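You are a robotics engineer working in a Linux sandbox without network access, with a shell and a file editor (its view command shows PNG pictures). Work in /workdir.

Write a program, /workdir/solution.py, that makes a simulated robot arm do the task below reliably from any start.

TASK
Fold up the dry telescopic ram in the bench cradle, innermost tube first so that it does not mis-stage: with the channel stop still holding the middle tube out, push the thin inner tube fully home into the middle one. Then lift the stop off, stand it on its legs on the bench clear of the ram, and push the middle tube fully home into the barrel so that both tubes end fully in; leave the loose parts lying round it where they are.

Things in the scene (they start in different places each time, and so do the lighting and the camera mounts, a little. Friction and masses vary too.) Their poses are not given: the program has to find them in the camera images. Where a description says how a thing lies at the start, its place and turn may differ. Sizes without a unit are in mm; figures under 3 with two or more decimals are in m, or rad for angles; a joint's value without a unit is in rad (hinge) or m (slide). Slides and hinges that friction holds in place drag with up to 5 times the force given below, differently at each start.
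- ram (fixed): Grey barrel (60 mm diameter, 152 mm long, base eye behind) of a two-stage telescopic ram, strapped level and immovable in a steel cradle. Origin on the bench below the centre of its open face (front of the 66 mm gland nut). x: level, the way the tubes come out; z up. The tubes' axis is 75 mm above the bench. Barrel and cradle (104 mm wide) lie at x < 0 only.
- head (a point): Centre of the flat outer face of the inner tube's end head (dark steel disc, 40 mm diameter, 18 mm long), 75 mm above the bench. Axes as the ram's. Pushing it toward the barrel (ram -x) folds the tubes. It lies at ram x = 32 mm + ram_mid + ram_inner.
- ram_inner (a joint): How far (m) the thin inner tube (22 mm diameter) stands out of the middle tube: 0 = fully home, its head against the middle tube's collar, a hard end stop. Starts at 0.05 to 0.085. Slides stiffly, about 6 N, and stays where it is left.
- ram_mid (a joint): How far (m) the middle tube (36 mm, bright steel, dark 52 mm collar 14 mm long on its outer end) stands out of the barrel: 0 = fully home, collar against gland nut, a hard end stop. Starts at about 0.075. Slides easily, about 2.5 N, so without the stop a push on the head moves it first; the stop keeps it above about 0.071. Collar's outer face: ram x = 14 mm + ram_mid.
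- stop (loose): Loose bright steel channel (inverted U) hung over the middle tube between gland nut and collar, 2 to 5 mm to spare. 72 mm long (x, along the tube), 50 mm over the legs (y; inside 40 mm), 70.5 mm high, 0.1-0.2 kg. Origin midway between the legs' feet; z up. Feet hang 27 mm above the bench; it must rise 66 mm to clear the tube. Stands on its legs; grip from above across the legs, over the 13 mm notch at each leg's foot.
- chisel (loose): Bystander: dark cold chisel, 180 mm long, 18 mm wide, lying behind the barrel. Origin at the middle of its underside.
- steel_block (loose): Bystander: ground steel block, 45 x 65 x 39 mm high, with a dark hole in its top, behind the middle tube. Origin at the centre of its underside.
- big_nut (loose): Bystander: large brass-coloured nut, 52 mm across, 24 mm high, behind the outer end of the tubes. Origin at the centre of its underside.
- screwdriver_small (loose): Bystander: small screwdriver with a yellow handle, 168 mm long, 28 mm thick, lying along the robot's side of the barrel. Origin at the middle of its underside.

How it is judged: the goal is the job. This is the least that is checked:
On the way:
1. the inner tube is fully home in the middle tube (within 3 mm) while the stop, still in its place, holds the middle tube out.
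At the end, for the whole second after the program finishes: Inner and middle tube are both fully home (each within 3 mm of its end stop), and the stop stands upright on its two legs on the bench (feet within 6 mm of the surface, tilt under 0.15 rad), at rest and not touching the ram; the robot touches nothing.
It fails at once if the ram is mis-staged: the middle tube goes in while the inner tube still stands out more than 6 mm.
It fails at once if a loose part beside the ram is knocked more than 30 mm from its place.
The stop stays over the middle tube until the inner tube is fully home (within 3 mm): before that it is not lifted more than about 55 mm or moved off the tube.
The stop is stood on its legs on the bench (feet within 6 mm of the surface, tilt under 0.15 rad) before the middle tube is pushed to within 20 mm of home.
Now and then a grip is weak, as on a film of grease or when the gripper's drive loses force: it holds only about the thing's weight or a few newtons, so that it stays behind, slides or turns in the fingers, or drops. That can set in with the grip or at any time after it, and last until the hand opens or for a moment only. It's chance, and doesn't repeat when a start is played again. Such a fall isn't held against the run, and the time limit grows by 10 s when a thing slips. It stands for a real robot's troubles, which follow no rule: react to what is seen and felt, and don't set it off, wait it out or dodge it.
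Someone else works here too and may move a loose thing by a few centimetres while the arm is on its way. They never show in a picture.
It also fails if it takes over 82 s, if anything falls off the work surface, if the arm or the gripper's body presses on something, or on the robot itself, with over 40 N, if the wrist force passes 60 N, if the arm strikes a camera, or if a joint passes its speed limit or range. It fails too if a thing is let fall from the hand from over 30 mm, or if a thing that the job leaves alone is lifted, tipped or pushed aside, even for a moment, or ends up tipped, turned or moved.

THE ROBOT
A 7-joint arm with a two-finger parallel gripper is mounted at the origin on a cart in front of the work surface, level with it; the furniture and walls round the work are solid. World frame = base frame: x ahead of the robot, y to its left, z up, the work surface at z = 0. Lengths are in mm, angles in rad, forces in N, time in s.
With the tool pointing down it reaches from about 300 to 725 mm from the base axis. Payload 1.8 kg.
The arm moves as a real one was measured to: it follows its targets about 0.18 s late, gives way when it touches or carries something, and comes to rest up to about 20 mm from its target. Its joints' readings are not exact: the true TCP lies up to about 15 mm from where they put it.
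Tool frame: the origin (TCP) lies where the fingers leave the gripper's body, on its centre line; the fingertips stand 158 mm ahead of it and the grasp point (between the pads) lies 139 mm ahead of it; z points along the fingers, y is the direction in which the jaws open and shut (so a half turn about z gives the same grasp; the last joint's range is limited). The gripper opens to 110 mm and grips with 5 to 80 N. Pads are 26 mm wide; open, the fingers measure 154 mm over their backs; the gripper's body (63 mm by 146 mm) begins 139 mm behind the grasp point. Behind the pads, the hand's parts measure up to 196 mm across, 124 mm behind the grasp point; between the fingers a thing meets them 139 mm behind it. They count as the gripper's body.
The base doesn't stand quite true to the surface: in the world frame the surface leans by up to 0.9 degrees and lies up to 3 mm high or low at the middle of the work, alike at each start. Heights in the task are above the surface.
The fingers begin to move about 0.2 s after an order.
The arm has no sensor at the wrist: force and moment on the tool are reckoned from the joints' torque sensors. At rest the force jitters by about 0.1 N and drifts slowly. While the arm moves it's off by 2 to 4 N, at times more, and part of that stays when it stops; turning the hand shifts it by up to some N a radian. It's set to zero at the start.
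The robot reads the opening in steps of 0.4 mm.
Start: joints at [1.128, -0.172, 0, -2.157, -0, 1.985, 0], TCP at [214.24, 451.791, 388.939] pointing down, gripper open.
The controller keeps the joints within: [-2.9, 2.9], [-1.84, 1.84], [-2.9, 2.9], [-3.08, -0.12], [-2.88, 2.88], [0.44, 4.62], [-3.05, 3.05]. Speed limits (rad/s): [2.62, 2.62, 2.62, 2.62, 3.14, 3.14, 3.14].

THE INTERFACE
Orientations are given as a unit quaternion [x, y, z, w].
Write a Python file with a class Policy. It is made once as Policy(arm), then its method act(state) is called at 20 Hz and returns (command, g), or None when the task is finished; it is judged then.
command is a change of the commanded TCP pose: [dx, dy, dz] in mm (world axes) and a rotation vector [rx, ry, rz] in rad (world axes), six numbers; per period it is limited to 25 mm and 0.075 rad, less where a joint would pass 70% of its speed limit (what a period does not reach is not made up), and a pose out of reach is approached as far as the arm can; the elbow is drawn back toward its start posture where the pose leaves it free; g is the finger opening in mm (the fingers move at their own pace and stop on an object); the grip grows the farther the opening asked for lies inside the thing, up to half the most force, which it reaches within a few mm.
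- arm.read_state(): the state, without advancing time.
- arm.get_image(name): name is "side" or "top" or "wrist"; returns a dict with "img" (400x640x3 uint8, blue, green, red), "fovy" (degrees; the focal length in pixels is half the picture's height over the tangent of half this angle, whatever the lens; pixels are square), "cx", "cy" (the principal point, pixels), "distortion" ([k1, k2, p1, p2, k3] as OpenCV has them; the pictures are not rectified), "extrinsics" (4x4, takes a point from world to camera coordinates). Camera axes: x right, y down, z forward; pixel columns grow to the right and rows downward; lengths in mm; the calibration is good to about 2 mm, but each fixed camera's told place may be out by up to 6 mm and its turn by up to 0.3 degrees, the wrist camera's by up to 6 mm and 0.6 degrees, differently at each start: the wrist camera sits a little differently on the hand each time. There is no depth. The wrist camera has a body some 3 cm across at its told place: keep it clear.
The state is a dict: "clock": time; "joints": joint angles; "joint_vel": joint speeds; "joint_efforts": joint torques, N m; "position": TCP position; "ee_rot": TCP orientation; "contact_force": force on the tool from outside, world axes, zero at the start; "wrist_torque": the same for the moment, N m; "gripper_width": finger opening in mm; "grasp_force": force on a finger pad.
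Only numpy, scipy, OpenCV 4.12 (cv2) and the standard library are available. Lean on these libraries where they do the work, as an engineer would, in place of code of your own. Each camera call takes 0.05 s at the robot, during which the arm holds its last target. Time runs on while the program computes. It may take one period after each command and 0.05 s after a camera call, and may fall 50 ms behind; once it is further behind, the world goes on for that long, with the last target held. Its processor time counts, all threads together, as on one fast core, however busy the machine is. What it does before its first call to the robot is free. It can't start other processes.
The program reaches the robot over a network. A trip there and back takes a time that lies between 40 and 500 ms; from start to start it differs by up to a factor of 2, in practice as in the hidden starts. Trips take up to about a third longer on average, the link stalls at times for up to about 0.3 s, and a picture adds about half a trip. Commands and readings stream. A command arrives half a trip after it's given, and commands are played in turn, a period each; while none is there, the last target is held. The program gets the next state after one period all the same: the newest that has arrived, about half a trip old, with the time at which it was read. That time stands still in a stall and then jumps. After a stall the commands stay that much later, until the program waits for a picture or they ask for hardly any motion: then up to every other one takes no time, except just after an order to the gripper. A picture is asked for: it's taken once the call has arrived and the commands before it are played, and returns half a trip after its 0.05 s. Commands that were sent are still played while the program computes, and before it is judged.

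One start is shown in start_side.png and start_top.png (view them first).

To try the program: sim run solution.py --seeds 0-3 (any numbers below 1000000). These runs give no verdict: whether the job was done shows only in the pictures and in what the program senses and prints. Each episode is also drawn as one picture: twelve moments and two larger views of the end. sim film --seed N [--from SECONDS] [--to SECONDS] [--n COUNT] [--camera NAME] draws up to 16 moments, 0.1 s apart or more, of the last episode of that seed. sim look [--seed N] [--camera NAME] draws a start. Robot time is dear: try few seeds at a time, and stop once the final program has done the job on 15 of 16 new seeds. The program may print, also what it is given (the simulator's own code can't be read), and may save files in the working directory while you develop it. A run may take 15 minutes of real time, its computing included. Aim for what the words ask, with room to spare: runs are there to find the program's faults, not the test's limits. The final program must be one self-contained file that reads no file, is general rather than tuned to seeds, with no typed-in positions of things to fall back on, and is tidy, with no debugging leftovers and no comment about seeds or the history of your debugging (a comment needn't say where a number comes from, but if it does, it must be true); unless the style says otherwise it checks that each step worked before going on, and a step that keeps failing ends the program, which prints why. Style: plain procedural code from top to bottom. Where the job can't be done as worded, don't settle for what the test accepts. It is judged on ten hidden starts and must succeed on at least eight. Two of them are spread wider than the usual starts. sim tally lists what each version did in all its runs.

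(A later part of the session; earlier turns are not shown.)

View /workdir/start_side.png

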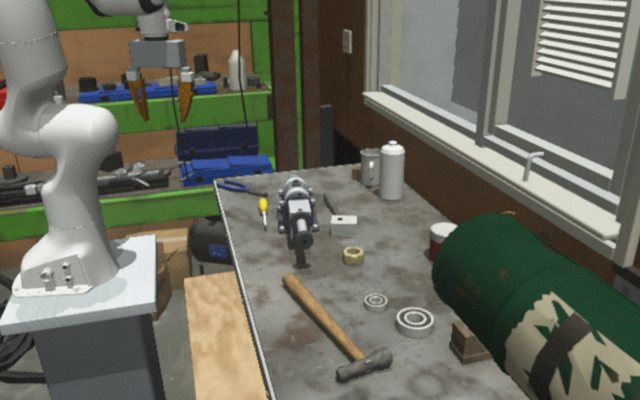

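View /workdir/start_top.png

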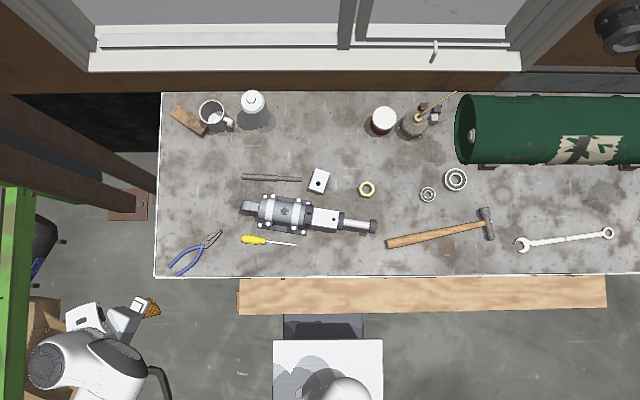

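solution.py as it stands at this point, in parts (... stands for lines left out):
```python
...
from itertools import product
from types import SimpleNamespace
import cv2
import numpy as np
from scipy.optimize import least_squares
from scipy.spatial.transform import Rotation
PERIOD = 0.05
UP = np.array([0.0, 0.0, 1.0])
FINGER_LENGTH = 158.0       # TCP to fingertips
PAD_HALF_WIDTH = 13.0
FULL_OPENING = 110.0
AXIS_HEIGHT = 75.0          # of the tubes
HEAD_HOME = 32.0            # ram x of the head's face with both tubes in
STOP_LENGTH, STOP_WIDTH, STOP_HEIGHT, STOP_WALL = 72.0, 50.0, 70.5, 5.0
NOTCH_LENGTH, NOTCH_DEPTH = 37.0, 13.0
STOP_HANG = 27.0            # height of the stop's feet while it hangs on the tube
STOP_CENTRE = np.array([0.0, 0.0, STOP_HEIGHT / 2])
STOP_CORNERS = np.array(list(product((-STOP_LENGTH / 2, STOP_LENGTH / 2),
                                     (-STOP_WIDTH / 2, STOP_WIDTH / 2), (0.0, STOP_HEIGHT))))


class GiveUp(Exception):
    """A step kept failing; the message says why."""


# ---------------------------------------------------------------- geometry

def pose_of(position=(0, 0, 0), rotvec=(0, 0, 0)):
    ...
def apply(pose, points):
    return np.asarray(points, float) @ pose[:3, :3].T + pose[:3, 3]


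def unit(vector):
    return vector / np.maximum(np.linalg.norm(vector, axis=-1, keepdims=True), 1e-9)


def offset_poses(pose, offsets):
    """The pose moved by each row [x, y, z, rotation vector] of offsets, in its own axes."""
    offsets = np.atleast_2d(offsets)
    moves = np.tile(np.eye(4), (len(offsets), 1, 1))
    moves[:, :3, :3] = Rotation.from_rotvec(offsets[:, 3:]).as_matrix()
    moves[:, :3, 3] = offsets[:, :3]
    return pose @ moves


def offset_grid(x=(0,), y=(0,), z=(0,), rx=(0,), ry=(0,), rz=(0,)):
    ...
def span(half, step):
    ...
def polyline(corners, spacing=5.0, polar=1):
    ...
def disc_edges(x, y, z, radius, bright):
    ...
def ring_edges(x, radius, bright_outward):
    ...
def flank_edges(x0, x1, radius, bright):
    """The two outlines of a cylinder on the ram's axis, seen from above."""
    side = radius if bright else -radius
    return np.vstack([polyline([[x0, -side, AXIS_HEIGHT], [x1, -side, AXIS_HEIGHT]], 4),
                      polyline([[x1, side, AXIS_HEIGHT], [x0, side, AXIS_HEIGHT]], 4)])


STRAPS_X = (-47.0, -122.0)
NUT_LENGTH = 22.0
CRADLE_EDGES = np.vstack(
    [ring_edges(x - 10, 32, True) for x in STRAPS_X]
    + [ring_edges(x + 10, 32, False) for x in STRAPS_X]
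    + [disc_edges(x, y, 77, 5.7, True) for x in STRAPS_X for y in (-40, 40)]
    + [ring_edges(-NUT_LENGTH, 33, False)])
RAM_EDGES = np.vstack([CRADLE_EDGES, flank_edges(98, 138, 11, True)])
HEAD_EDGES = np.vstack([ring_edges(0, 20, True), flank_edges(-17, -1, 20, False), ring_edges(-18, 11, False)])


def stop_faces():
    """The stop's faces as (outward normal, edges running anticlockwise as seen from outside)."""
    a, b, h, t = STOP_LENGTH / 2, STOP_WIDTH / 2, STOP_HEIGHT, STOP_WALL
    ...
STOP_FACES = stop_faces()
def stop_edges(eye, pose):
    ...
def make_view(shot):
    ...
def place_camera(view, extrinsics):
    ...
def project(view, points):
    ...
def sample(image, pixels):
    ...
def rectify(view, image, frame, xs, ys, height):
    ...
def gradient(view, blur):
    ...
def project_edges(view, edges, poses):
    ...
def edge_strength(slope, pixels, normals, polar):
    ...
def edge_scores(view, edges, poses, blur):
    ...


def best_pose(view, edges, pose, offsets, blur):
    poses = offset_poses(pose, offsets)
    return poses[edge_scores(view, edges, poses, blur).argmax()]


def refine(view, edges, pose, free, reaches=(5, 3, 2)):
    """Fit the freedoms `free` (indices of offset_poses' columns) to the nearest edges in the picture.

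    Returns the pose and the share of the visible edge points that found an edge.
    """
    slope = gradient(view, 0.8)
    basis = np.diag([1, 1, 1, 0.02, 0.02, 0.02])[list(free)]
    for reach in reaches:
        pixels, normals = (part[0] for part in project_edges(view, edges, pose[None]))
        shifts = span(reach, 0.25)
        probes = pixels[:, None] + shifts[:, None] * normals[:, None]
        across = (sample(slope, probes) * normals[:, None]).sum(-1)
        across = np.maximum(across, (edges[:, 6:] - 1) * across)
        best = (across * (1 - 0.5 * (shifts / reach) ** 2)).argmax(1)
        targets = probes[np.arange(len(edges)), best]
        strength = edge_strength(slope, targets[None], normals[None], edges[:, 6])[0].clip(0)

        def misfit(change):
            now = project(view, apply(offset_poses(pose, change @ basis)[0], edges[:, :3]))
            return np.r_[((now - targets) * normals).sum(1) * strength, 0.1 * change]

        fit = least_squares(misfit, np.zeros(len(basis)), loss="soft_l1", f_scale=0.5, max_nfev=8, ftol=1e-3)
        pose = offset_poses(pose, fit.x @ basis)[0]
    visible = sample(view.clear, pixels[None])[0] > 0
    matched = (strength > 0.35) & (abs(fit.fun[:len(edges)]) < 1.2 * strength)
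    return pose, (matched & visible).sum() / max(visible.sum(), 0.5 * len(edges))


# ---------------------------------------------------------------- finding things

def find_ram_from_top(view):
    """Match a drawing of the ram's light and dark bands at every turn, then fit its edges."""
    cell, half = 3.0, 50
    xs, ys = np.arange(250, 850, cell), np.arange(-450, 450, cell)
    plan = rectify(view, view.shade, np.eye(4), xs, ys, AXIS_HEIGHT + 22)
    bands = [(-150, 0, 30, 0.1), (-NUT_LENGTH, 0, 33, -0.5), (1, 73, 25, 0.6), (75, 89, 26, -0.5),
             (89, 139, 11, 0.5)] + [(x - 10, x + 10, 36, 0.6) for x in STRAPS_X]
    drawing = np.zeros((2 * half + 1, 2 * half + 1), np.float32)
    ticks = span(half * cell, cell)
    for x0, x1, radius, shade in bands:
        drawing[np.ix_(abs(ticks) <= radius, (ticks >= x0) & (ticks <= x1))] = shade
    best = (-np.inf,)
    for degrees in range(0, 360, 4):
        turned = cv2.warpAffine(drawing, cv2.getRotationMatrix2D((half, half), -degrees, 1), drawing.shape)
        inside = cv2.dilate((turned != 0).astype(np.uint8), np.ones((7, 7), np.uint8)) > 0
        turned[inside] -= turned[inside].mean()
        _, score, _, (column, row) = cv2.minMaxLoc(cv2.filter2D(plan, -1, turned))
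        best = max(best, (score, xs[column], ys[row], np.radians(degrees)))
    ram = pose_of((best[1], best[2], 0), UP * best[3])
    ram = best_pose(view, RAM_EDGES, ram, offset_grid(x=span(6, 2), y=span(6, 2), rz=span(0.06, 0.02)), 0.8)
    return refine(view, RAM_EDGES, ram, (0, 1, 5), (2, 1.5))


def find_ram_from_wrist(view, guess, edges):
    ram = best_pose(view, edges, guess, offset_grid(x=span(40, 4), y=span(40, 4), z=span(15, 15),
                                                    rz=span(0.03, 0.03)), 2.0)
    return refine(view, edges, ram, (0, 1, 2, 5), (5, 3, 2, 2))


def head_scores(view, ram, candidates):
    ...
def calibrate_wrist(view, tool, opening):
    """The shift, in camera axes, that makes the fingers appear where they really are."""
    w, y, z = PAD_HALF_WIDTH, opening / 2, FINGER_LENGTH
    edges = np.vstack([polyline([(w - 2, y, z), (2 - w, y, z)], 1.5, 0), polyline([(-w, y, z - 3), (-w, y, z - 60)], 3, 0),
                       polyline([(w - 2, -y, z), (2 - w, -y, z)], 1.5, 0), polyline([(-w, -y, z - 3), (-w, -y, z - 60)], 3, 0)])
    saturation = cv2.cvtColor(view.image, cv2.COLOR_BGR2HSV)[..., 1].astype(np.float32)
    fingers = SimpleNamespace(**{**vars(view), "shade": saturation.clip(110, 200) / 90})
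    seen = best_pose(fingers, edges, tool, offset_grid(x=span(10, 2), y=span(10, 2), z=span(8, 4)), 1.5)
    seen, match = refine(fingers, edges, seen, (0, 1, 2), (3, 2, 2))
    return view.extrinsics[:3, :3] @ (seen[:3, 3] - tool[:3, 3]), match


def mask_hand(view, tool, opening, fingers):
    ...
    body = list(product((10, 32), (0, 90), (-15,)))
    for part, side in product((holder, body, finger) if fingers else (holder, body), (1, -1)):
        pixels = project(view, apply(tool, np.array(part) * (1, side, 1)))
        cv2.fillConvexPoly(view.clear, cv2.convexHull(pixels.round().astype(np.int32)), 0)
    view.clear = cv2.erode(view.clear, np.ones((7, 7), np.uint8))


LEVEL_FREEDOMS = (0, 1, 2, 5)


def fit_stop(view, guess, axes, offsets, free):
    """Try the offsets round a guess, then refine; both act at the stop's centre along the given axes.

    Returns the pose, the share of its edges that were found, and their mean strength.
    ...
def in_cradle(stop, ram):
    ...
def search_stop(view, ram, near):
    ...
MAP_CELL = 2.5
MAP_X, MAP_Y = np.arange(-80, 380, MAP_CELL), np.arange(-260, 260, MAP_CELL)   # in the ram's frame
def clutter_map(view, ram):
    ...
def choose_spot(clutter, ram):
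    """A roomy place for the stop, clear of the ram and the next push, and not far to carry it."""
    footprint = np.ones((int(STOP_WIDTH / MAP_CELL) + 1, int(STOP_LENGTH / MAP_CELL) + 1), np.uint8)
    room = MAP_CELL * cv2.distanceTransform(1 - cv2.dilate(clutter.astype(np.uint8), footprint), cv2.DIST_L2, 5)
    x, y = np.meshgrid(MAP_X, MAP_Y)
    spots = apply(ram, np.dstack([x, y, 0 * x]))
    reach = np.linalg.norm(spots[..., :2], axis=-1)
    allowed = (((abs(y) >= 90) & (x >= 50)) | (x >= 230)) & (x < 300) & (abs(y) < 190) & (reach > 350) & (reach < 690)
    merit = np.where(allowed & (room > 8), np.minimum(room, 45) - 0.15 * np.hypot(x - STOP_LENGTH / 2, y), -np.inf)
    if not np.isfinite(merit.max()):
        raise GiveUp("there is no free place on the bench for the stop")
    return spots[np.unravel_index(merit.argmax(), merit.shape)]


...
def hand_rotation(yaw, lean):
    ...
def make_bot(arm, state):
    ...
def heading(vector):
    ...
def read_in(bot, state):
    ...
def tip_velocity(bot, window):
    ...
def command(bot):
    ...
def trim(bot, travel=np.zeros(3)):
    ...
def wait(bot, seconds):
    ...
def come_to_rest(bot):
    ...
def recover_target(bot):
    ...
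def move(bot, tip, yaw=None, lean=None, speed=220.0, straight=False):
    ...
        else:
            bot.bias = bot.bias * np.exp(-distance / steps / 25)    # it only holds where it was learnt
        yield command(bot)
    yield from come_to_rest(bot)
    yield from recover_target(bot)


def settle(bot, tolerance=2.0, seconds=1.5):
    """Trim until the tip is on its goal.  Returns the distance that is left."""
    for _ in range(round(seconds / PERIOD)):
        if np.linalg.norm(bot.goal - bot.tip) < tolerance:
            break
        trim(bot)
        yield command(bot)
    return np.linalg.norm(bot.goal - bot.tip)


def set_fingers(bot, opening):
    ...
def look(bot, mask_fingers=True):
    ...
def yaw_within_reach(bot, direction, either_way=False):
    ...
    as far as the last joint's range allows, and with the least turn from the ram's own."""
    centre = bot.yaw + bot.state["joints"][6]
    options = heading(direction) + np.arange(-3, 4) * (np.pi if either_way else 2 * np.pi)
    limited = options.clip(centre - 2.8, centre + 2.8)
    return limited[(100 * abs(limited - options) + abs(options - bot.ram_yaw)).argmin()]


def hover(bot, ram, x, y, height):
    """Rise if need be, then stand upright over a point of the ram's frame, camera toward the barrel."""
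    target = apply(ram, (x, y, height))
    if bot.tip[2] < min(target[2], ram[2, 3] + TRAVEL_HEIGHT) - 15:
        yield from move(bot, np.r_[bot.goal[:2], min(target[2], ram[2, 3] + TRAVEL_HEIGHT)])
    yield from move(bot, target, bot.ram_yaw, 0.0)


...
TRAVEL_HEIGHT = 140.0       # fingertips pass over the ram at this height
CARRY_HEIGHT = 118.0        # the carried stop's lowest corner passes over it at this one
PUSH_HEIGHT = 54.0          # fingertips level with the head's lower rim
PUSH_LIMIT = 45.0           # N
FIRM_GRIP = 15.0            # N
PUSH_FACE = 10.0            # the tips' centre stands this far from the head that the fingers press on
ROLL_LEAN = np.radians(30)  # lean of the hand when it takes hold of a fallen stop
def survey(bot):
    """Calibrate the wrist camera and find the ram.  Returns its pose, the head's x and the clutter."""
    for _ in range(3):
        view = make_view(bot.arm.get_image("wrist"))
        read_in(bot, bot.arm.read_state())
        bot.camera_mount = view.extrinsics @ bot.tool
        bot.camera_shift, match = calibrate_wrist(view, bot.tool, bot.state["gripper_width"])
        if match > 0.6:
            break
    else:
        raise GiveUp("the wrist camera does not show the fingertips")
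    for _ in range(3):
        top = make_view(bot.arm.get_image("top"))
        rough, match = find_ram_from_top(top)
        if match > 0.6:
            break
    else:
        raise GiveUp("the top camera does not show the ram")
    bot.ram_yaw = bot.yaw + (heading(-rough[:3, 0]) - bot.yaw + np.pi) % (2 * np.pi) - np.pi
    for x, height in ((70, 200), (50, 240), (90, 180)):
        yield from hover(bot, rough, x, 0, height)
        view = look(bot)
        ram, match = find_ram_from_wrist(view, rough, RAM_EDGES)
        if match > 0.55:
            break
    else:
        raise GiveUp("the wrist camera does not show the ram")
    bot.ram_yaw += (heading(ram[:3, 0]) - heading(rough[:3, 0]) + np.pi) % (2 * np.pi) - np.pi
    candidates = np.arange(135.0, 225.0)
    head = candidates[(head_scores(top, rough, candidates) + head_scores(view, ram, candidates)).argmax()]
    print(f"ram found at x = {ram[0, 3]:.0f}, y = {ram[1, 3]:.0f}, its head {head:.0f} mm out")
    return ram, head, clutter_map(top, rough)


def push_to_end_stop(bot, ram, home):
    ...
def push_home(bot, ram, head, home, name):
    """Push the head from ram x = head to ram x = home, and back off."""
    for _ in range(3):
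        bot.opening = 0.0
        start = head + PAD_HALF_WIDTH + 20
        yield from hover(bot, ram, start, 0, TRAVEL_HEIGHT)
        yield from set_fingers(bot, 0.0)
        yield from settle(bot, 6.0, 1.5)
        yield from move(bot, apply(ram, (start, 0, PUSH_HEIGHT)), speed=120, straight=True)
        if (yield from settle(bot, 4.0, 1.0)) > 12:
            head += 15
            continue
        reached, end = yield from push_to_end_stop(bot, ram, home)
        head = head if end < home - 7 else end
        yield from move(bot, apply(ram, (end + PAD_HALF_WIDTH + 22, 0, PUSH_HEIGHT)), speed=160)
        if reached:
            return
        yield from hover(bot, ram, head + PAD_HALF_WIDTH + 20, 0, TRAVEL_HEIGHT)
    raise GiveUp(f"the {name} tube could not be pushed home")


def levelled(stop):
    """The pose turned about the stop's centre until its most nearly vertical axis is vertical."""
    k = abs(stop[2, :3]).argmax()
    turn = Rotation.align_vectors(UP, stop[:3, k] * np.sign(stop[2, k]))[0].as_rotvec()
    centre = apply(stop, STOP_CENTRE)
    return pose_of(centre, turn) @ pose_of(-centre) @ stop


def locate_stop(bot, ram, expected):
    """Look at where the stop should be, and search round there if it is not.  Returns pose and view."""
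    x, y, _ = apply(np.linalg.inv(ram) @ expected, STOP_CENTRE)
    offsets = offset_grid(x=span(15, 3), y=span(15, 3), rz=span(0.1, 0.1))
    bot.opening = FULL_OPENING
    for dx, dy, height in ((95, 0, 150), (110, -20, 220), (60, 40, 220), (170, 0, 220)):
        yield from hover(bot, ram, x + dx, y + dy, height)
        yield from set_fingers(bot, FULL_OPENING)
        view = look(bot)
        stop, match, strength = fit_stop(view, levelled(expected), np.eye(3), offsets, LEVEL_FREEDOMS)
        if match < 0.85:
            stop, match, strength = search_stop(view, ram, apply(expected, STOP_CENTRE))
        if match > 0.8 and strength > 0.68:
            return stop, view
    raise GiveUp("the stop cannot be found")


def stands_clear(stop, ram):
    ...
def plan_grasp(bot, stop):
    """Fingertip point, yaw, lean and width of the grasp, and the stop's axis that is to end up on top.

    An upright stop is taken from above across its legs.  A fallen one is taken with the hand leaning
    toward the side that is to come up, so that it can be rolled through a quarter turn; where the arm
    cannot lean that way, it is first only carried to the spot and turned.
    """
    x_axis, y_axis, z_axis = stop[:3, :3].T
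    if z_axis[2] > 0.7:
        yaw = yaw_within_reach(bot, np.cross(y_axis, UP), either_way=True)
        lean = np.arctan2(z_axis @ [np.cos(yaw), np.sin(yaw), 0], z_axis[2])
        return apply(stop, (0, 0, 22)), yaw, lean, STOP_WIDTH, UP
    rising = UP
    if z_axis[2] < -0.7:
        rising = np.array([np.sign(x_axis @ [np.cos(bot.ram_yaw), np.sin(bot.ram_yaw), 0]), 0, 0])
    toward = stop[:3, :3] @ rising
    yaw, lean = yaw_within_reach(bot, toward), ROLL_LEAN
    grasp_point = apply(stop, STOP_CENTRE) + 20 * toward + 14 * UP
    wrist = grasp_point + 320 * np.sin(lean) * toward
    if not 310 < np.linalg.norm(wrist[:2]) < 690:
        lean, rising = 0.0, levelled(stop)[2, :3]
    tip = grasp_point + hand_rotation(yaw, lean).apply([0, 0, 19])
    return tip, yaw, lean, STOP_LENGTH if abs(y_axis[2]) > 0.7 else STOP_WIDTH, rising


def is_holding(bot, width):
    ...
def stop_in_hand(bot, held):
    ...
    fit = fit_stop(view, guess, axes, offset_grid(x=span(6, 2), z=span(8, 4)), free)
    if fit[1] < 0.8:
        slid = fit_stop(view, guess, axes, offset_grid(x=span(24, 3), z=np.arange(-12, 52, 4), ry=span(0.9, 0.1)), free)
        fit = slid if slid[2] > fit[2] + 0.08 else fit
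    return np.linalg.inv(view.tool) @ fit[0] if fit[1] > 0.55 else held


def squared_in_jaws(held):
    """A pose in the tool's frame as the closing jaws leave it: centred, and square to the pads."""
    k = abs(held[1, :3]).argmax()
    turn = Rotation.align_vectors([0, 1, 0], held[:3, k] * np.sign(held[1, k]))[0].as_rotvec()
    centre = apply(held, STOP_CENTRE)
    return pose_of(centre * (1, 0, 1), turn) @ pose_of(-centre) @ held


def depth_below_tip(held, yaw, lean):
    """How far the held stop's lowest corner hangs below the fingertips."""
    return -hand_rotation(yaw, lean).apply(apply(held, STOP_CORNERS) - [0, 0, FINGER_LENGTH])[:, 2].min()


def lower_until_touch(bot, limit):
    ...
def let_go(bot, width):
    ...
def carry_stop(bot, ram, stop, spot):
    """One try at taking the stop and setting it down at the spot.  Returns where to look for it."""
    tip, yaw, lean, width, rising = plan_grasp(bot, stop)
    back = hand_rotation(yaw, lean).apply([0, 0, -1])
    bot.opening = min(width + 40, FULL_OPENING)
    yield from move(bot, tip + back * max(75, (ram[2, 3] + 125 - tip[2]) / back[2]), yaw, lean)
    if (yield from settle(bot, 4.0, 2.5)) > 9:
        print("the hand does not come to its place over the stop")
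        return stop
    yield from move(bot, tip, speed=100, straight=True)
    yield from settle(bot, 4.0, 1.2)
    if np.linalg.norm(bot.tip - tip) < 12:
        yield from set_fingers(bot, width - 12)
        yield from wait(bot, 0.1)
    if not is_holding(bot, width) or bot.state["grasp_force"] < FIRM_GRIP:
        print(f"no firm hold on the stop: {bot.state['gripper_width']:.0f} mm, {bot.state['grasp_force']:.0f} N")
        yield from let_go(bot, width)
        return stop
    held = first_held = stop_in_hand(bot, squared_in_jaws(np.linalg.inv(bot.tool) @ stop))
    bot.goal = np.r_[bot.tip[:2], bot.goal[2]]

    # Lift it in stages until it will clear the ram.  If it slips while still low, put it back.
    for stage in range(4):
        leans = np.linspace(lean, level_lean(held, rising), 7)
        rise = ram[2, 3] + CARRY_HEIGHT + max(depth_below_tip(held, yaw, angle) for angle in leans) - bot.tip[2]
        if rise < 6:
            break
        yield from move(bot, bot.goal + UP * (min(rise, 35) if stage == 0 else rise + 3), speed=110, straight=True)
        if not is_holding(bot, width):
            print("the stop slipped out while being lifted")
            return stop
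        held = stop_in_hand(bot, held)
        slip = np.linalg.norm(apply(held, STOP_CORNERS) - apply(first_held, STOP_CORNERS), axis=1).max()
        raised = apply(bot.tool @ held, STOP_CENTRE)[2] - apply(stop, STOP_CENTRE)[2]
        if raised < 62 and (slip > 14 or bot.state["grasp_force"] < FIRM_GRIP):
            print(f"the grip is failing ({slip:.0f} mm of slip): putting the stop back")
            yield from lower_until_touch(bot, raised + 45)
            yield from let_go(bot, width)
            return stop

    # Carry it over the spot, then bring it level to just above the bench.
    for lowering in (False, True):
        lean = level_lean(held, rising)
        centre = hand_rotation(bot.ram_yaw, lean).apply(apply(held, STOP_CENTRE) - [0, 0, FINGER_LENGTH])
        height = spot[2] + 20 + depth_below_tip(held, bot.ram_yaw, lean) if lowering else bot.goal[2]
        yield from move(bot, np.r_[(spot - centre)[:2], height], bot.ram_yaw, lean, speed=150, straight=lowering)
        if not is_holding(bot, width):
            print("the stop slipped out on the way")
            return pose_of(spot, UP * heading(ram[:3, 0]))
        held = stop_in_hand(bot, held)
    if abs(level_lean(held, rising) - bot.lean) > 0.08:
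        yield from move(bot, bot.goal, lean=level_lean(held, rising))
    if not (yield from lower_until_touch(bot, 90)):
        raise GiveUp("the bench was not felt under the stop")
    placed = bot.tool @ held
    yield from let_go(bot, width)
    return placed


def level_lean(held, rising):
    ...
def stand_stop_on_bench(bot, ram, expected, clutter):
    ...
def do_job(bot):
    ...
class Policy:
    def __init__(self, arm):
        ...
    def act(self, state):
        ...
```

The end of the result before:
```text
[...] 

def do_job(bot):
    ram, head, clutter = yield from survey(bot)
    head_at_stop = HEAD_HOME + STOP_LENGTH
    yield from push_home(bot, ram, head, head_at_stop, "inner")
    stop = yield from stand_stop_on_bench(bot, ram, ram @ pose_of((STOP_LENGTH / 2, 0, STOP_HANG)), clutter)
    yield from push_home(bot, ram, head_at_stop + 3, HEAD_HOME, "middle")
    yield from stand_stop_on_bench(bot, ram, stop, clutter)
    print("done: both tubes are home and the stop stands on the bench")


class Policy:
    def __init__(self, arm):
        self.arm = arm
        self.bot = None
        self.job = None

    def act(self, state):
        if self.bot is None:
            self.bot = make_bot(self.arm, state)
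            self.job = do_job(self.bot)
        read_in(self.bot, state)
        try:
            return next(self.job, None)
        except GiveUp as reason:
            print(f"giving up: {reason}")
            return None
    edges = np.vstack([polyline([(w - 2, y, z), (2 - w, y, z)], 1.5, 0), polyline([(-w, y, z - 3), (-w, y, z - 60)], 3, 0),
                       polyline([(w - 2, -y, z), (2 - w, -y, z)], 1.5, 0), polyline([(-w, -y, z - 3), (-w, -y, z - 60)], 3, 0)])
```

```bash
cd /workdir; cat part1.py part2.py > solution.py; python3 - <<'E'
import re
s=open('solution.py').read()
def cut(name):
    global s
    m=re.search(r'^def %s\(.*?\n\n\n(?=\S)'%name,s,re.S|re.M); s=s[:m.start()]+s[m.end():]; return m.group(0)
def sub(a,b):
    global s
    assert s.count(a)==1,(a,s.count(a))
    s=s.replace(a,b)
sub('def offset_poses(',cut('heading')+'def offset_poses(') if False else None
h=cut('heading'); sub('def offset_poses(',h+'def offset_poses(')
l=cut('level_lean'); sub('def depth_below_tip(',l+'def depth_below_tip(')
cut('levelled');cut('squared_in_jaws')
sub('def offset_poses(','''def squared(stop, direction):
    """The stop's pose turned about its centre until the nearest of its axes lies along a direction."""
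    cosines = np.asarray(direction, float) @ stop[:3, :3]
    k = abs(cosines).argmax()
    turn = Rotation.align_vectors(direction, stop[:3, k] * np.sign(cosines[k]))[0].as_rotvec()
    centre = apply(stop, STOP_CENTRE)
    return pose_of(centre, turn) @ pose_of(-centre) @ stop


def offset_poses(''')
sub('levelled(expected)','squared(expected, UP)');sub('levelled(stop)','squared(stop, UP)')
sub('''    held = first_held = stop_in_hand(bot, squared_in_jaws(np.linalg.inv(bot.tool) @ stop))
''','''    held = squared(np.linalg.inv(bot.tool) @ stop, (0, 1, 0))      # the jaws square it up and centre it
    held[1, 3] -= apply(held, STOP_CENTRE)[1]
    held = first_held = stop_in_hand(bot, held)
''')
m=re.search(r'TRAVEL_HEIGHT = 140.*?fallen stop\n\n\n',s,re.S);s=s[:m.start()]+s[m.end():]
sub('\n\n\nclass GiveUp','\n\n'+m.group(0)+'class GiveUp')
sub('''def hover(bot, ram, x, y, height):
    """Rise if need be, then stand upright over a point of the ram's frame, camera toward the barrel."""''','''def hover(bot, ram, x, y, height, opening):
    """Rise if need be, then stand upright over a point of the ram's frame, camera toward the barrel.

    The fingers change their opening only once they are above everything.
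    """''')
sub('''    if bot.tip[2] < min(target[2], ram[2, 3] + TRAVEL_HEIGHT) - 15:
        yield from move(bot, np.r_[bot.goal[:2], min(target[2], ram[2, 3] + TRAVEL_HEIGHT)])
    yield from move(bot, target, bot.ram_yaw, 0.0)
''','''    if bot.tip[2] < ram[2, 3] + TRAVEL_HEIGHT - 15:
        yield from move(bot, np.r_[bot.goal[:2], ram[2, 3] + TRAVEL_HEIGHT])
    bot.opening = opening
    yield from move(bot, target, bot.ram_yaw, 0.0)
    yield from set_fingers(bot, opening)
''')
sub("hover(bot, rough, x, 0, height)","hover(bot, rough, x, 0, height, FULL_OPENING)")
sub('''        bot.opening = 0.0
        start''','''        start''')
sub('''TRAVEL_HEIGHT)
        yield from set_fingers(bot, 0.0)
''','''TRAVEL_HEIGHT, 0.0)
''')
sub('''        yield from hover(bot, ram, head + PAD_HALF_WIDTH + 20, 0, TRAVEL_HEIGHT)
''','')
sub('''            head += 15
''','''            head += 15      # the fingers came down on the head: start farther out
''')
sub('''    bot.opening = FULL_OPENING
    for dx''','''    for dx''')
sub('''y + dy, height)
        yield from set_fingers(bot, FULL_OPENING)
''','''y + dy, height, FULL_OPENING)
''')
sub('''    edges = np.vstack([polyline([(w - 2, y, z), (2 - w, y, z)], 1.5, 0), polyline([(-w, y, z - 3), (-w, y, z - 60)], 3, 0),
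                       polyline([(w - 2, -y, z), (2 - w, -y, z)], 1.5, 0), polyline([(-w, -y, z - 3), (-w, -y, z - 60)], 3, 0)])
''','''    tips = [polyline([(w - 2, side, z), (2 - w, side, z)], 1.5, 0) for side in (y, -y)]
    far_sides = [polyline([(-w, side, z - 3), (-w, side, z - 60)], 3, 0) for side in (y, -y)]
    edges = np.vstack(tips + far_sides)
''')
sub("np.minimum(room, 45)","np.minimum(room, 55)")
sub("def settle(bot, tolerance=2.0, seconds=1.5)","def settle(bot, tolerance, seconds)")
sub("STRAPS_X = (-47.0, -122.0)","STRAPS_X = (-47.0, -122.0)   # ram x of the cradle's two bright straps, each with a bolt on either side")
sub("LEVEL_FREEDOMS = (0, 1, 2, 5)","LEVEL_FREEDOMS = (0, 1, 2, 5)   # x, y, z and the turn about z")
sub("ram = best_pose(view, edges, guess, offset_grid(x=span(40, 4), y=span(40, 4), z=span(15, 15),\n                                                    rz=span(0.03, 0.03)), 2.0)\n    return refine(view, edges, ram, (0, 1, 2, 5), (5, 3, 2, 2))",
 "offsets = offset_grid(x=span(40, 4), y=span(40, 4), z=span(15, 15), rz=span(0.03, 0.03))\n    return refine(view, RAM_EDGES, best_pose(view, RAM_EDGES, guess, offsets, 2.0), LEVEL_FREEDOMS, (5, 3, 2, 2))")
sub("def find_ram_from_wrist(view, guess, edges):\n",'def find_ram_from_wrist(view, guess):\n    """The ram\'s pose as the hand sees it, which takes in the errors of the joints\' readings."""\n')
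sub("find_ram_from_wrist(view, rough, RAM_EDGES)","find_ram_from_wrist(view, rough)")
sub("LEVEL_FREEDOMS = (0, 1, 2, 5)   # x, y, z and the turn about z\n\n\n","")
sub("def find_ram_from_top","LEVEL_FREEDOMS = (0, 1, 2, 5)   # x, y, z and the turn about z\n\n\ndef find_ram_from_top")
sub("CRADLE_EDGES = np.vstack(","RAM_EDGES = np.vstack(");sub("33, False)])\nRAM_EDGES = np.vstack([CRADLE_EDGES, flank_edges(98, 138, 11, True)])","33, False), flank_edges(98, 138, 11, True)])")
sub("reaches=(5, 3, 2))","reaches)")
open('solution.py','w').write(s)
E
python3 -m pyflakes solution.py; awk 'length>120' solution.py; sed -n 1,75p solution.py; sim run solution.py --seeds 200-203
```

```text
"""Fold up the telescopic ram: inner tube home, stop onto the bench, middle tube home.

Lengths are in mm and poses are 4x4 matrices.  The top camera finds the ram roughly; the wrist
camera, calibrated on the fingertips, then fits edge models of the ram and the stop.  The tubes are
pushed with the side of the shut fingers until their end stops are felt.  Every routine that moves
the arm is a generator that yields one command per period; do_job() is the sequence.
"""
from itertools import product
from types import SimpleNamespace

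import cv2
import numpy as np
from scipy.optimize import least_squares
from scipy.spatial.transform import Rotation

PERIOD = 0.05
UP = np.array([0.0, 0.0, 1.0])

FINGER_LENGTH = 158.0       # TCP to fingertips
PAD_HALF_WIDTH = 13.0
FULL_OPENING = 110.0

AXIS_HEIGHT = 75.0          # of the tubes
HEAD_HOME = 32.0            # ram x of the head's face with both tubes in
STOP_LENGTH, STOP_WIDTH, STOP_HEIGHT, STOP_WALL = 72.0, 50.0, 70.5, 5.0
NOTCH_LENGTH, NOTCH_DEPTH = 37.0, 13.0
STOP_HANG = 27.0            # height of the stop's feet while it hangs on the tube
STOP_CENTRE = np.array([0.0, 0.0, STOP_HEIGHT / 2])
STOP_CORNERS = np.array(list(product((-STOP_LENGTH / 2, STOP_LENGTH / 2),
                                     (-STOP_WIDTH / 2, STOP_WIDTH / 2), (0.0, STOP_HEIGHT))))

TRAVEL_HEIGHT = 140.0       # fingertips pass over the ram at this height
CARRY_HEIGHT = 118.0        # the carried stop's lowest corner passes over it at this one
PUSH_HEIGHT = 54.0          # fingertips level with the head's lower rim
PUSH_LIMIT = 45.0           # N
FIRM_GRIP = 15.0            # N
PUSH_FACE = 10.0            # the tips' centre stands this far from the head that the fingers press on
ROLL_LEAN = np.radians(30)  # lean of the hand when it takes hold of a fallen stop


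class GiveUp(Exception):
    """A step kept failing; the message says why."""


# ---------------------------------------------------------------- geometry

def pose_of(position=(0, 0, 0), rotvec=(0, 0, 0)):
    pose = np.eye(4)
    pose[:3, :3] = Rotation.from_rotvec(rotvec).as_matrix()
    pose[:3, 3] = position
    return pose


def apply(pose, points):
    return np.asarray(points, float) @ pose[:3, :3].T + pose[:3, 3]


def unit(vector):
    return vector / np.maximum(np.linalg.norm(vector, axis=-1, keepdims=True), 1e-9)


def heading(vector):
    return np.arctan2(vector[1], vector[0])


def squared(stop, direction):
    """The stop's pose turned about its centre until the nearest of its axes lies along a direction."""
    cosines = np.asarray(direction, float) @ stop[:3, :3]
    k = abs(cosines).argmax()
    turn = Rotation.align_vectors(direction, stop[:3, k] * np.sign(cosines[k]))[0].as_rotvec()
    centre = apply(stop, STOP_CENTRE)
    return pose_of(centre, turn) @ pose_of(-centre) @ stop


def offset_poses(pose, offsets):
seed 200: ran (37.83 s, 0.34 s of it while the program computed)
  peaks (forces smoothed over 0.04 s; joint_speed as a share of its limit): {'wrist_N': 31.59, 'joint_speed': 0.28}
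  printed:
    ram found at x = 580, y = 126, its head 177 mm out
    push ended +0.6 mm from home at 24 N, after sliding at 11 N
    the stop stands on the bench at ram x = 59, y = -90
    push ended +0.9 mm from home at 29 N, after sliding at 15 N
    the stop stands on the bench at ram x = 59, y = -90
    done: both tubes are home and the stop stands on the bench
seed 201: ran (41.48 s, 0.36 s of it while the program computed)
  peaks (forces smoothed over 0.04 s; joint_speed as a share of its limit): {'wrist_N': 35.79, 'joint_speed': 0.31}
  printed:
    ram found at x = 637, y = -2, its head 186 mm out
    push ended -1.3 mm from home at 30 N, after sliding at 16 N
    the stop stands on the bench at ram x = 49, y = -87
    push ended -2.8 mm from home at 24 N, after sliding at 11 N
    the stop stands on the bench at ram x = 49, y = -87
    done: both tubes are home and the stop stands on the bench
seed 202: ran (36.39 s, 0.35 s of it while the program computed)
  peaks (forces smoothed over 0.04 s; joint_speed as a share of its limit): {'wrist_N': 41.18, 'joint_speed': 0.32}
  printed:
    ram found at x = 547, y = 84, its head 179 mm out
    push ended -1.4 mm from home at 25 N, after sliding at 12 N
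    the stop stands on the bench at ram x = 56, y = -87
    push ended -2.1 mm from home at 26 N, after sliding at 13 N
    the stop stands on the bench at ram x = 57, y = -88
    done: both tubes are home and the stop stands on the bench
seed 203: ran (39.01 s, 0.33 s of it while the program computed)
  peaks (forces smoothed over 0.04 s; joint_speed as a share of its limit): {'wrist_N': 32.73, 'joint_speed': 0.27}
  printed:
    ram found at x = 563, y = 75, its head 191 mm out
    push ended +0.0 mm from home at 30 N, after sliding at 17 N
    the stop stands on the bench at ram x = 59, y = -88
    push ended -0.9 mm from home at 24 N, after sliding at 10 N
    the stop stands on the bench at ram x = 59, y = -88
    done: both tubes are home and the stop stands on the bench
seed 200 drawn, picture: /workdir/pics/film_26_200.png
seed 201 drawn, picture: /workdir/pics/film_26_201.png
seed 202 drawn, picture: /workdir/pics/film_26_202.png
seed 203 drawn, picture: /workdir/pics/film_26_203.png
4 run
```

View /workdir/pics/film_26_202.png

```bash
cd /workdir; cat solution.py tail.py > dev.py; sim run dev.py --seeds 202 | tee o.txt; f=$(grep -o 'd/r[0-9]*.pk' o.txt); python3 - <<E
import pickle,numpy as np
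np.set_printoptions(precision=1,suppress=True,linewidth=170)
L,I=pickle.load(open('$f','rb'))
for s in L:
    if np.linalg.norm(s['contact_force'])>22 or (15<s['clock']<26 and np.linalg.norm(s['contact_force'])>7): print('%.2f'%s['clock'],s['goal'],s['tip']-s['goal'],s['contact_force'],s['g'])
E
```

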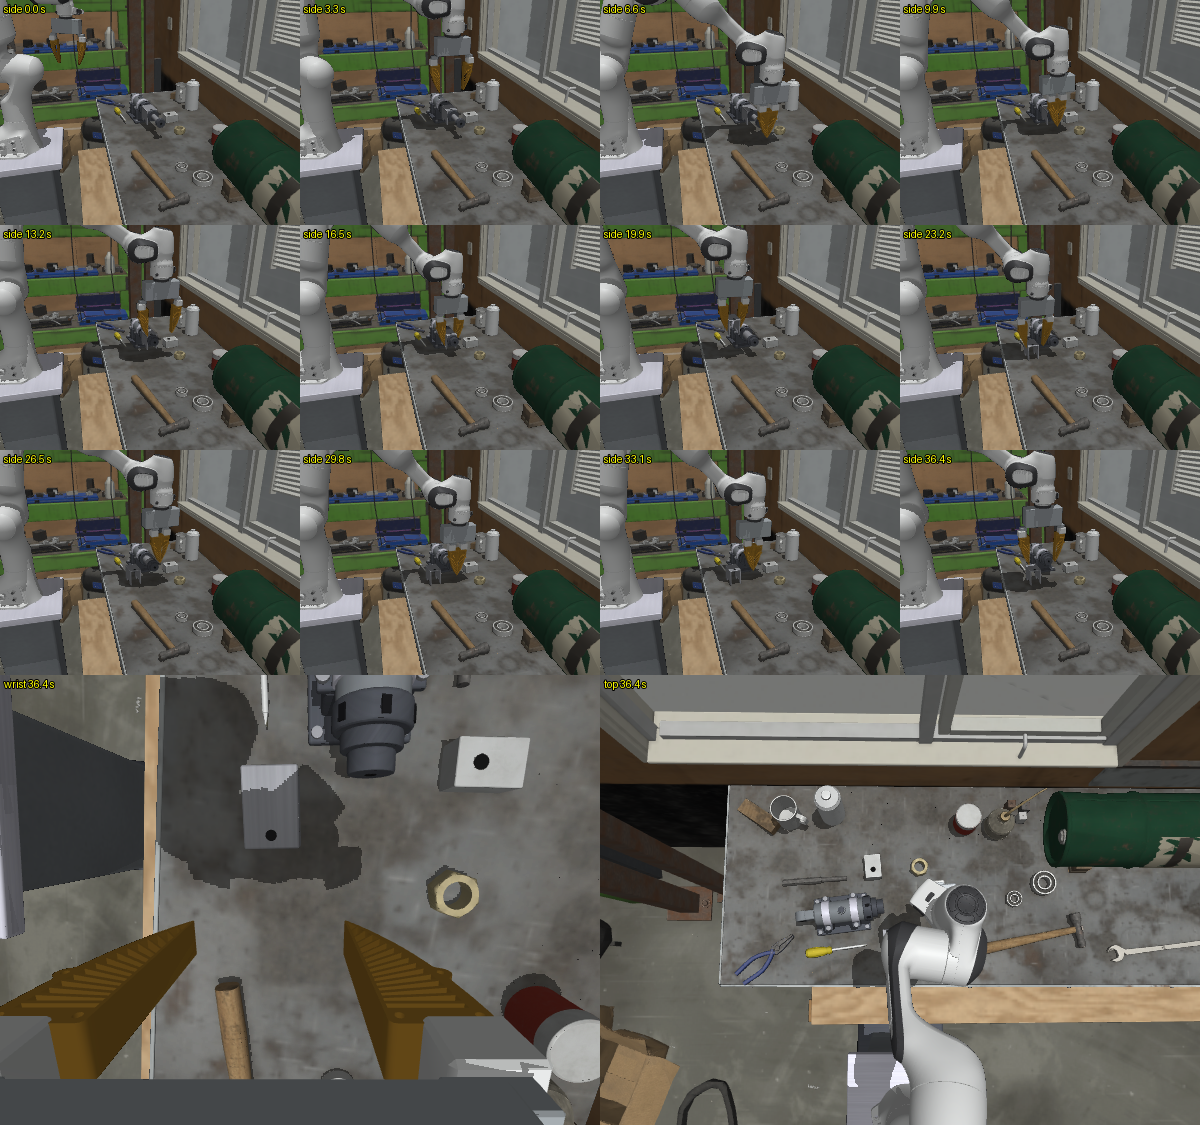

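```text
seed 202: ran (36.88 s, 0.41 s of it while the program computed)
  peaks (forces smoothed over 0.04 s; joint_speed as a share of its limit): {'wrist_N': 36.58, 'joint_speed': 0.32}
  printed:
      3.3 ram found at x = 547, y = 84, its head 179 mm out
     10.4 push ended -1.4 mm from home at 25 N, after sliding at 12 N
     13.0   grasp (array([549.97925409,  49.2831627 ,  47.26054386]), np.float64(1.6964596841678914), np.float64(0.0), 50.0, array([0., 0., 1.]))
     16.6   hand [  0.4  -1.  142.5] [ 0.   -0.03  0.01] False
     17.6   hand [  0.4  -1.  142.1] [ 0.   -0.02 -0.  ] False
     18.7   hand [ -0.2  -1.  142.5] [ 0.   -0.01 -0.  ] False
     19.9   hand [  0.3  -1.  141.9] [-0.  0. -0.] False
     21.1   hand [  0.2  -1.  142. ] [ 0. -0. -0.] False
     25.7 the stop stands on the bench at ram x = 57, y = -87
     32.1 push ended -2.1 mm from home at 28 N, after sliding at 15 N
     35.4 the stop stands on the bench at ram x = 57, y = -87
     35.4 done: both tubes are home and the stop stands on the bench
     35.4 d/r022.pk
seed 202 drawn, picture: /workdir/pics/film_27_202.png
1 run
10.32 [552.2  44.7  48.6] [ 10.5 -72.3   1.3] [  4.1 -21.9  -2.1] 0.0
10.37 [552.4  42.7  48.6] [ 10.3 -70.4   1.3] [  4.4 -23.   -1.9] 0.0
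10.42 [553.   37.4  48.6] [  9.7 -65.1   1.4] [  4.2 -24.4  -1.6] 0.0
10.47 [554.   29.4  48.6] [  8.7 -57.1   1.4] [  4.2 -25.5  -1. ] 0.0
10.52 [555.2  19.4  48.6] [  7.6 -47.2   1.5] [  3.9 -25.9  -1.3] 0.0
10.57 [556.6   8.   48.6] [  6.2 -35.9   1.5] [  3.7 -25.1  -0.4] 0.0
10.62 [558.   -4.   48.6] [  4.8 -23.9   1.5] [  3.8 -23.2  -0.3] 0.0
17.18 [549.7  48.9  82.3] [  0.9   0.1 -31.5] [-3.4  0.8 -6.6] 38.0
18.26 [549.7  48.9 143.7] [  3.8   0.5 -48.1] [-3.7  1.3 -6.6] 38.0
21.84 [465.9  17.    7.8] [-1.2  1.2 12.8] [-5.2  1.5  7.8] 38.0
21.99 [465.9  17.    5.9] [ 1.4  1.7 14.4] [-5.   0.2  5.9] 38.0
22.04 [465.9  17.   10.6] [2.1 1.8 9.7] [-5.3  0.2  5.9] 38.0
22.09 [465.9  17.   15.2] [2.8 1.9 4.9] [-4.1  0.8  7.1] 38.0
22.14 [465.9  17.   17.3] [3.6 2.  2.7] [-3.3  0.9  8.4] 38.0
22.19 [465.9  17.   17.3] [3.9 2.  2.8] [-3.3  1.3  6.9] 38.0
22.24 [465.9  17.   17.3] [3.9 2.  2.8] [-3.3  1.2  6.8] 38.0
22.79 [465.9  17.   17.3] [1.8 1.9 2.4] [-28.1  -6.   27.7] 76.0
22.89 [465.9  17.   17.3] [-6.1 -0.   5.3] [-6.8 -2.3  1. ] 76.0
22.99 [465.9  16.5  25.1] [-7.5  0.6 -3.2] [-8.2 -2.1  4.7] 76.0
23.04 [466.   15.9  33.5] [ -7.6   1.1 -11.6] [-9.3 -2.2  5.4] 76.0
23.09 [466.1  15.2  43.7] [ -7.7   1.8 -21.8] [-9.4 -2.3  5.7] 76.0
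23.14 [466.2  14.4  54.7] [ -7.8   2.6 -32.9] [-9.6 -2.   5.6] 76.0
23.19 [466.3  13.6  65.8] [ -7.8   3.3 -43.7] [-9.8 -1.9  2.9] 76.0
23.24 [466.4  12.9  76. ] [ -8.    4.1 -53.4] [-7.  -1.2 -1.7] 76.0
23.29 [466.4  12.3  84.4] [ -7.7   4.7 -60.4] [-7.4 -0.8 -2.7] 76.0
31.93 [544.8 106.2  48.6] [ 11.1 -61.5   0.7] [  5.7 -21.3  -2.5] 0.0
31.98 [544.5 108.7  48.6] [ 11.4 -63.9   0.8] [  6.  -22.1  -2.7] 0.0
32.02 [544.2 111.2  48.6] [ 11.8 -66.4   0.8] [  6.3 -23.   -2.5] 0.0
32.08 [543.9 113.7  48.6] [ 12.1 -68.9   0.8] [  6.8 -24.1  -2.2] 0.0
32.12 [544.1 111.8  48.6] [ 11.9 -67.1   0.9] [  7.6 -25.2  -2.1] 0.0
32.17 [544.8 106.7  48.6] [ 11.3 -62.    0.9] [  7.7 -26.   -2. ] 0.0
32.23 [545.7  98.9  48.6] [ 10.4 -54.2   1. ] [  8.  -27.   -1.5] 0.0
32.27 [546.8  89.2  48.6] [  9.2 -44.6   1. ] [  8.6 -27.5  -1.8] 0.0
32.33 [548.2  78.2  48.6] [  8.  -33.7   1. ] [  8.  -26.1  -1.1] 0.0
32.38 [549.6  66.6  48.6] [  6.6 -22.3   1. ] [  7.3 -22.2  -0.7] 0.0
```

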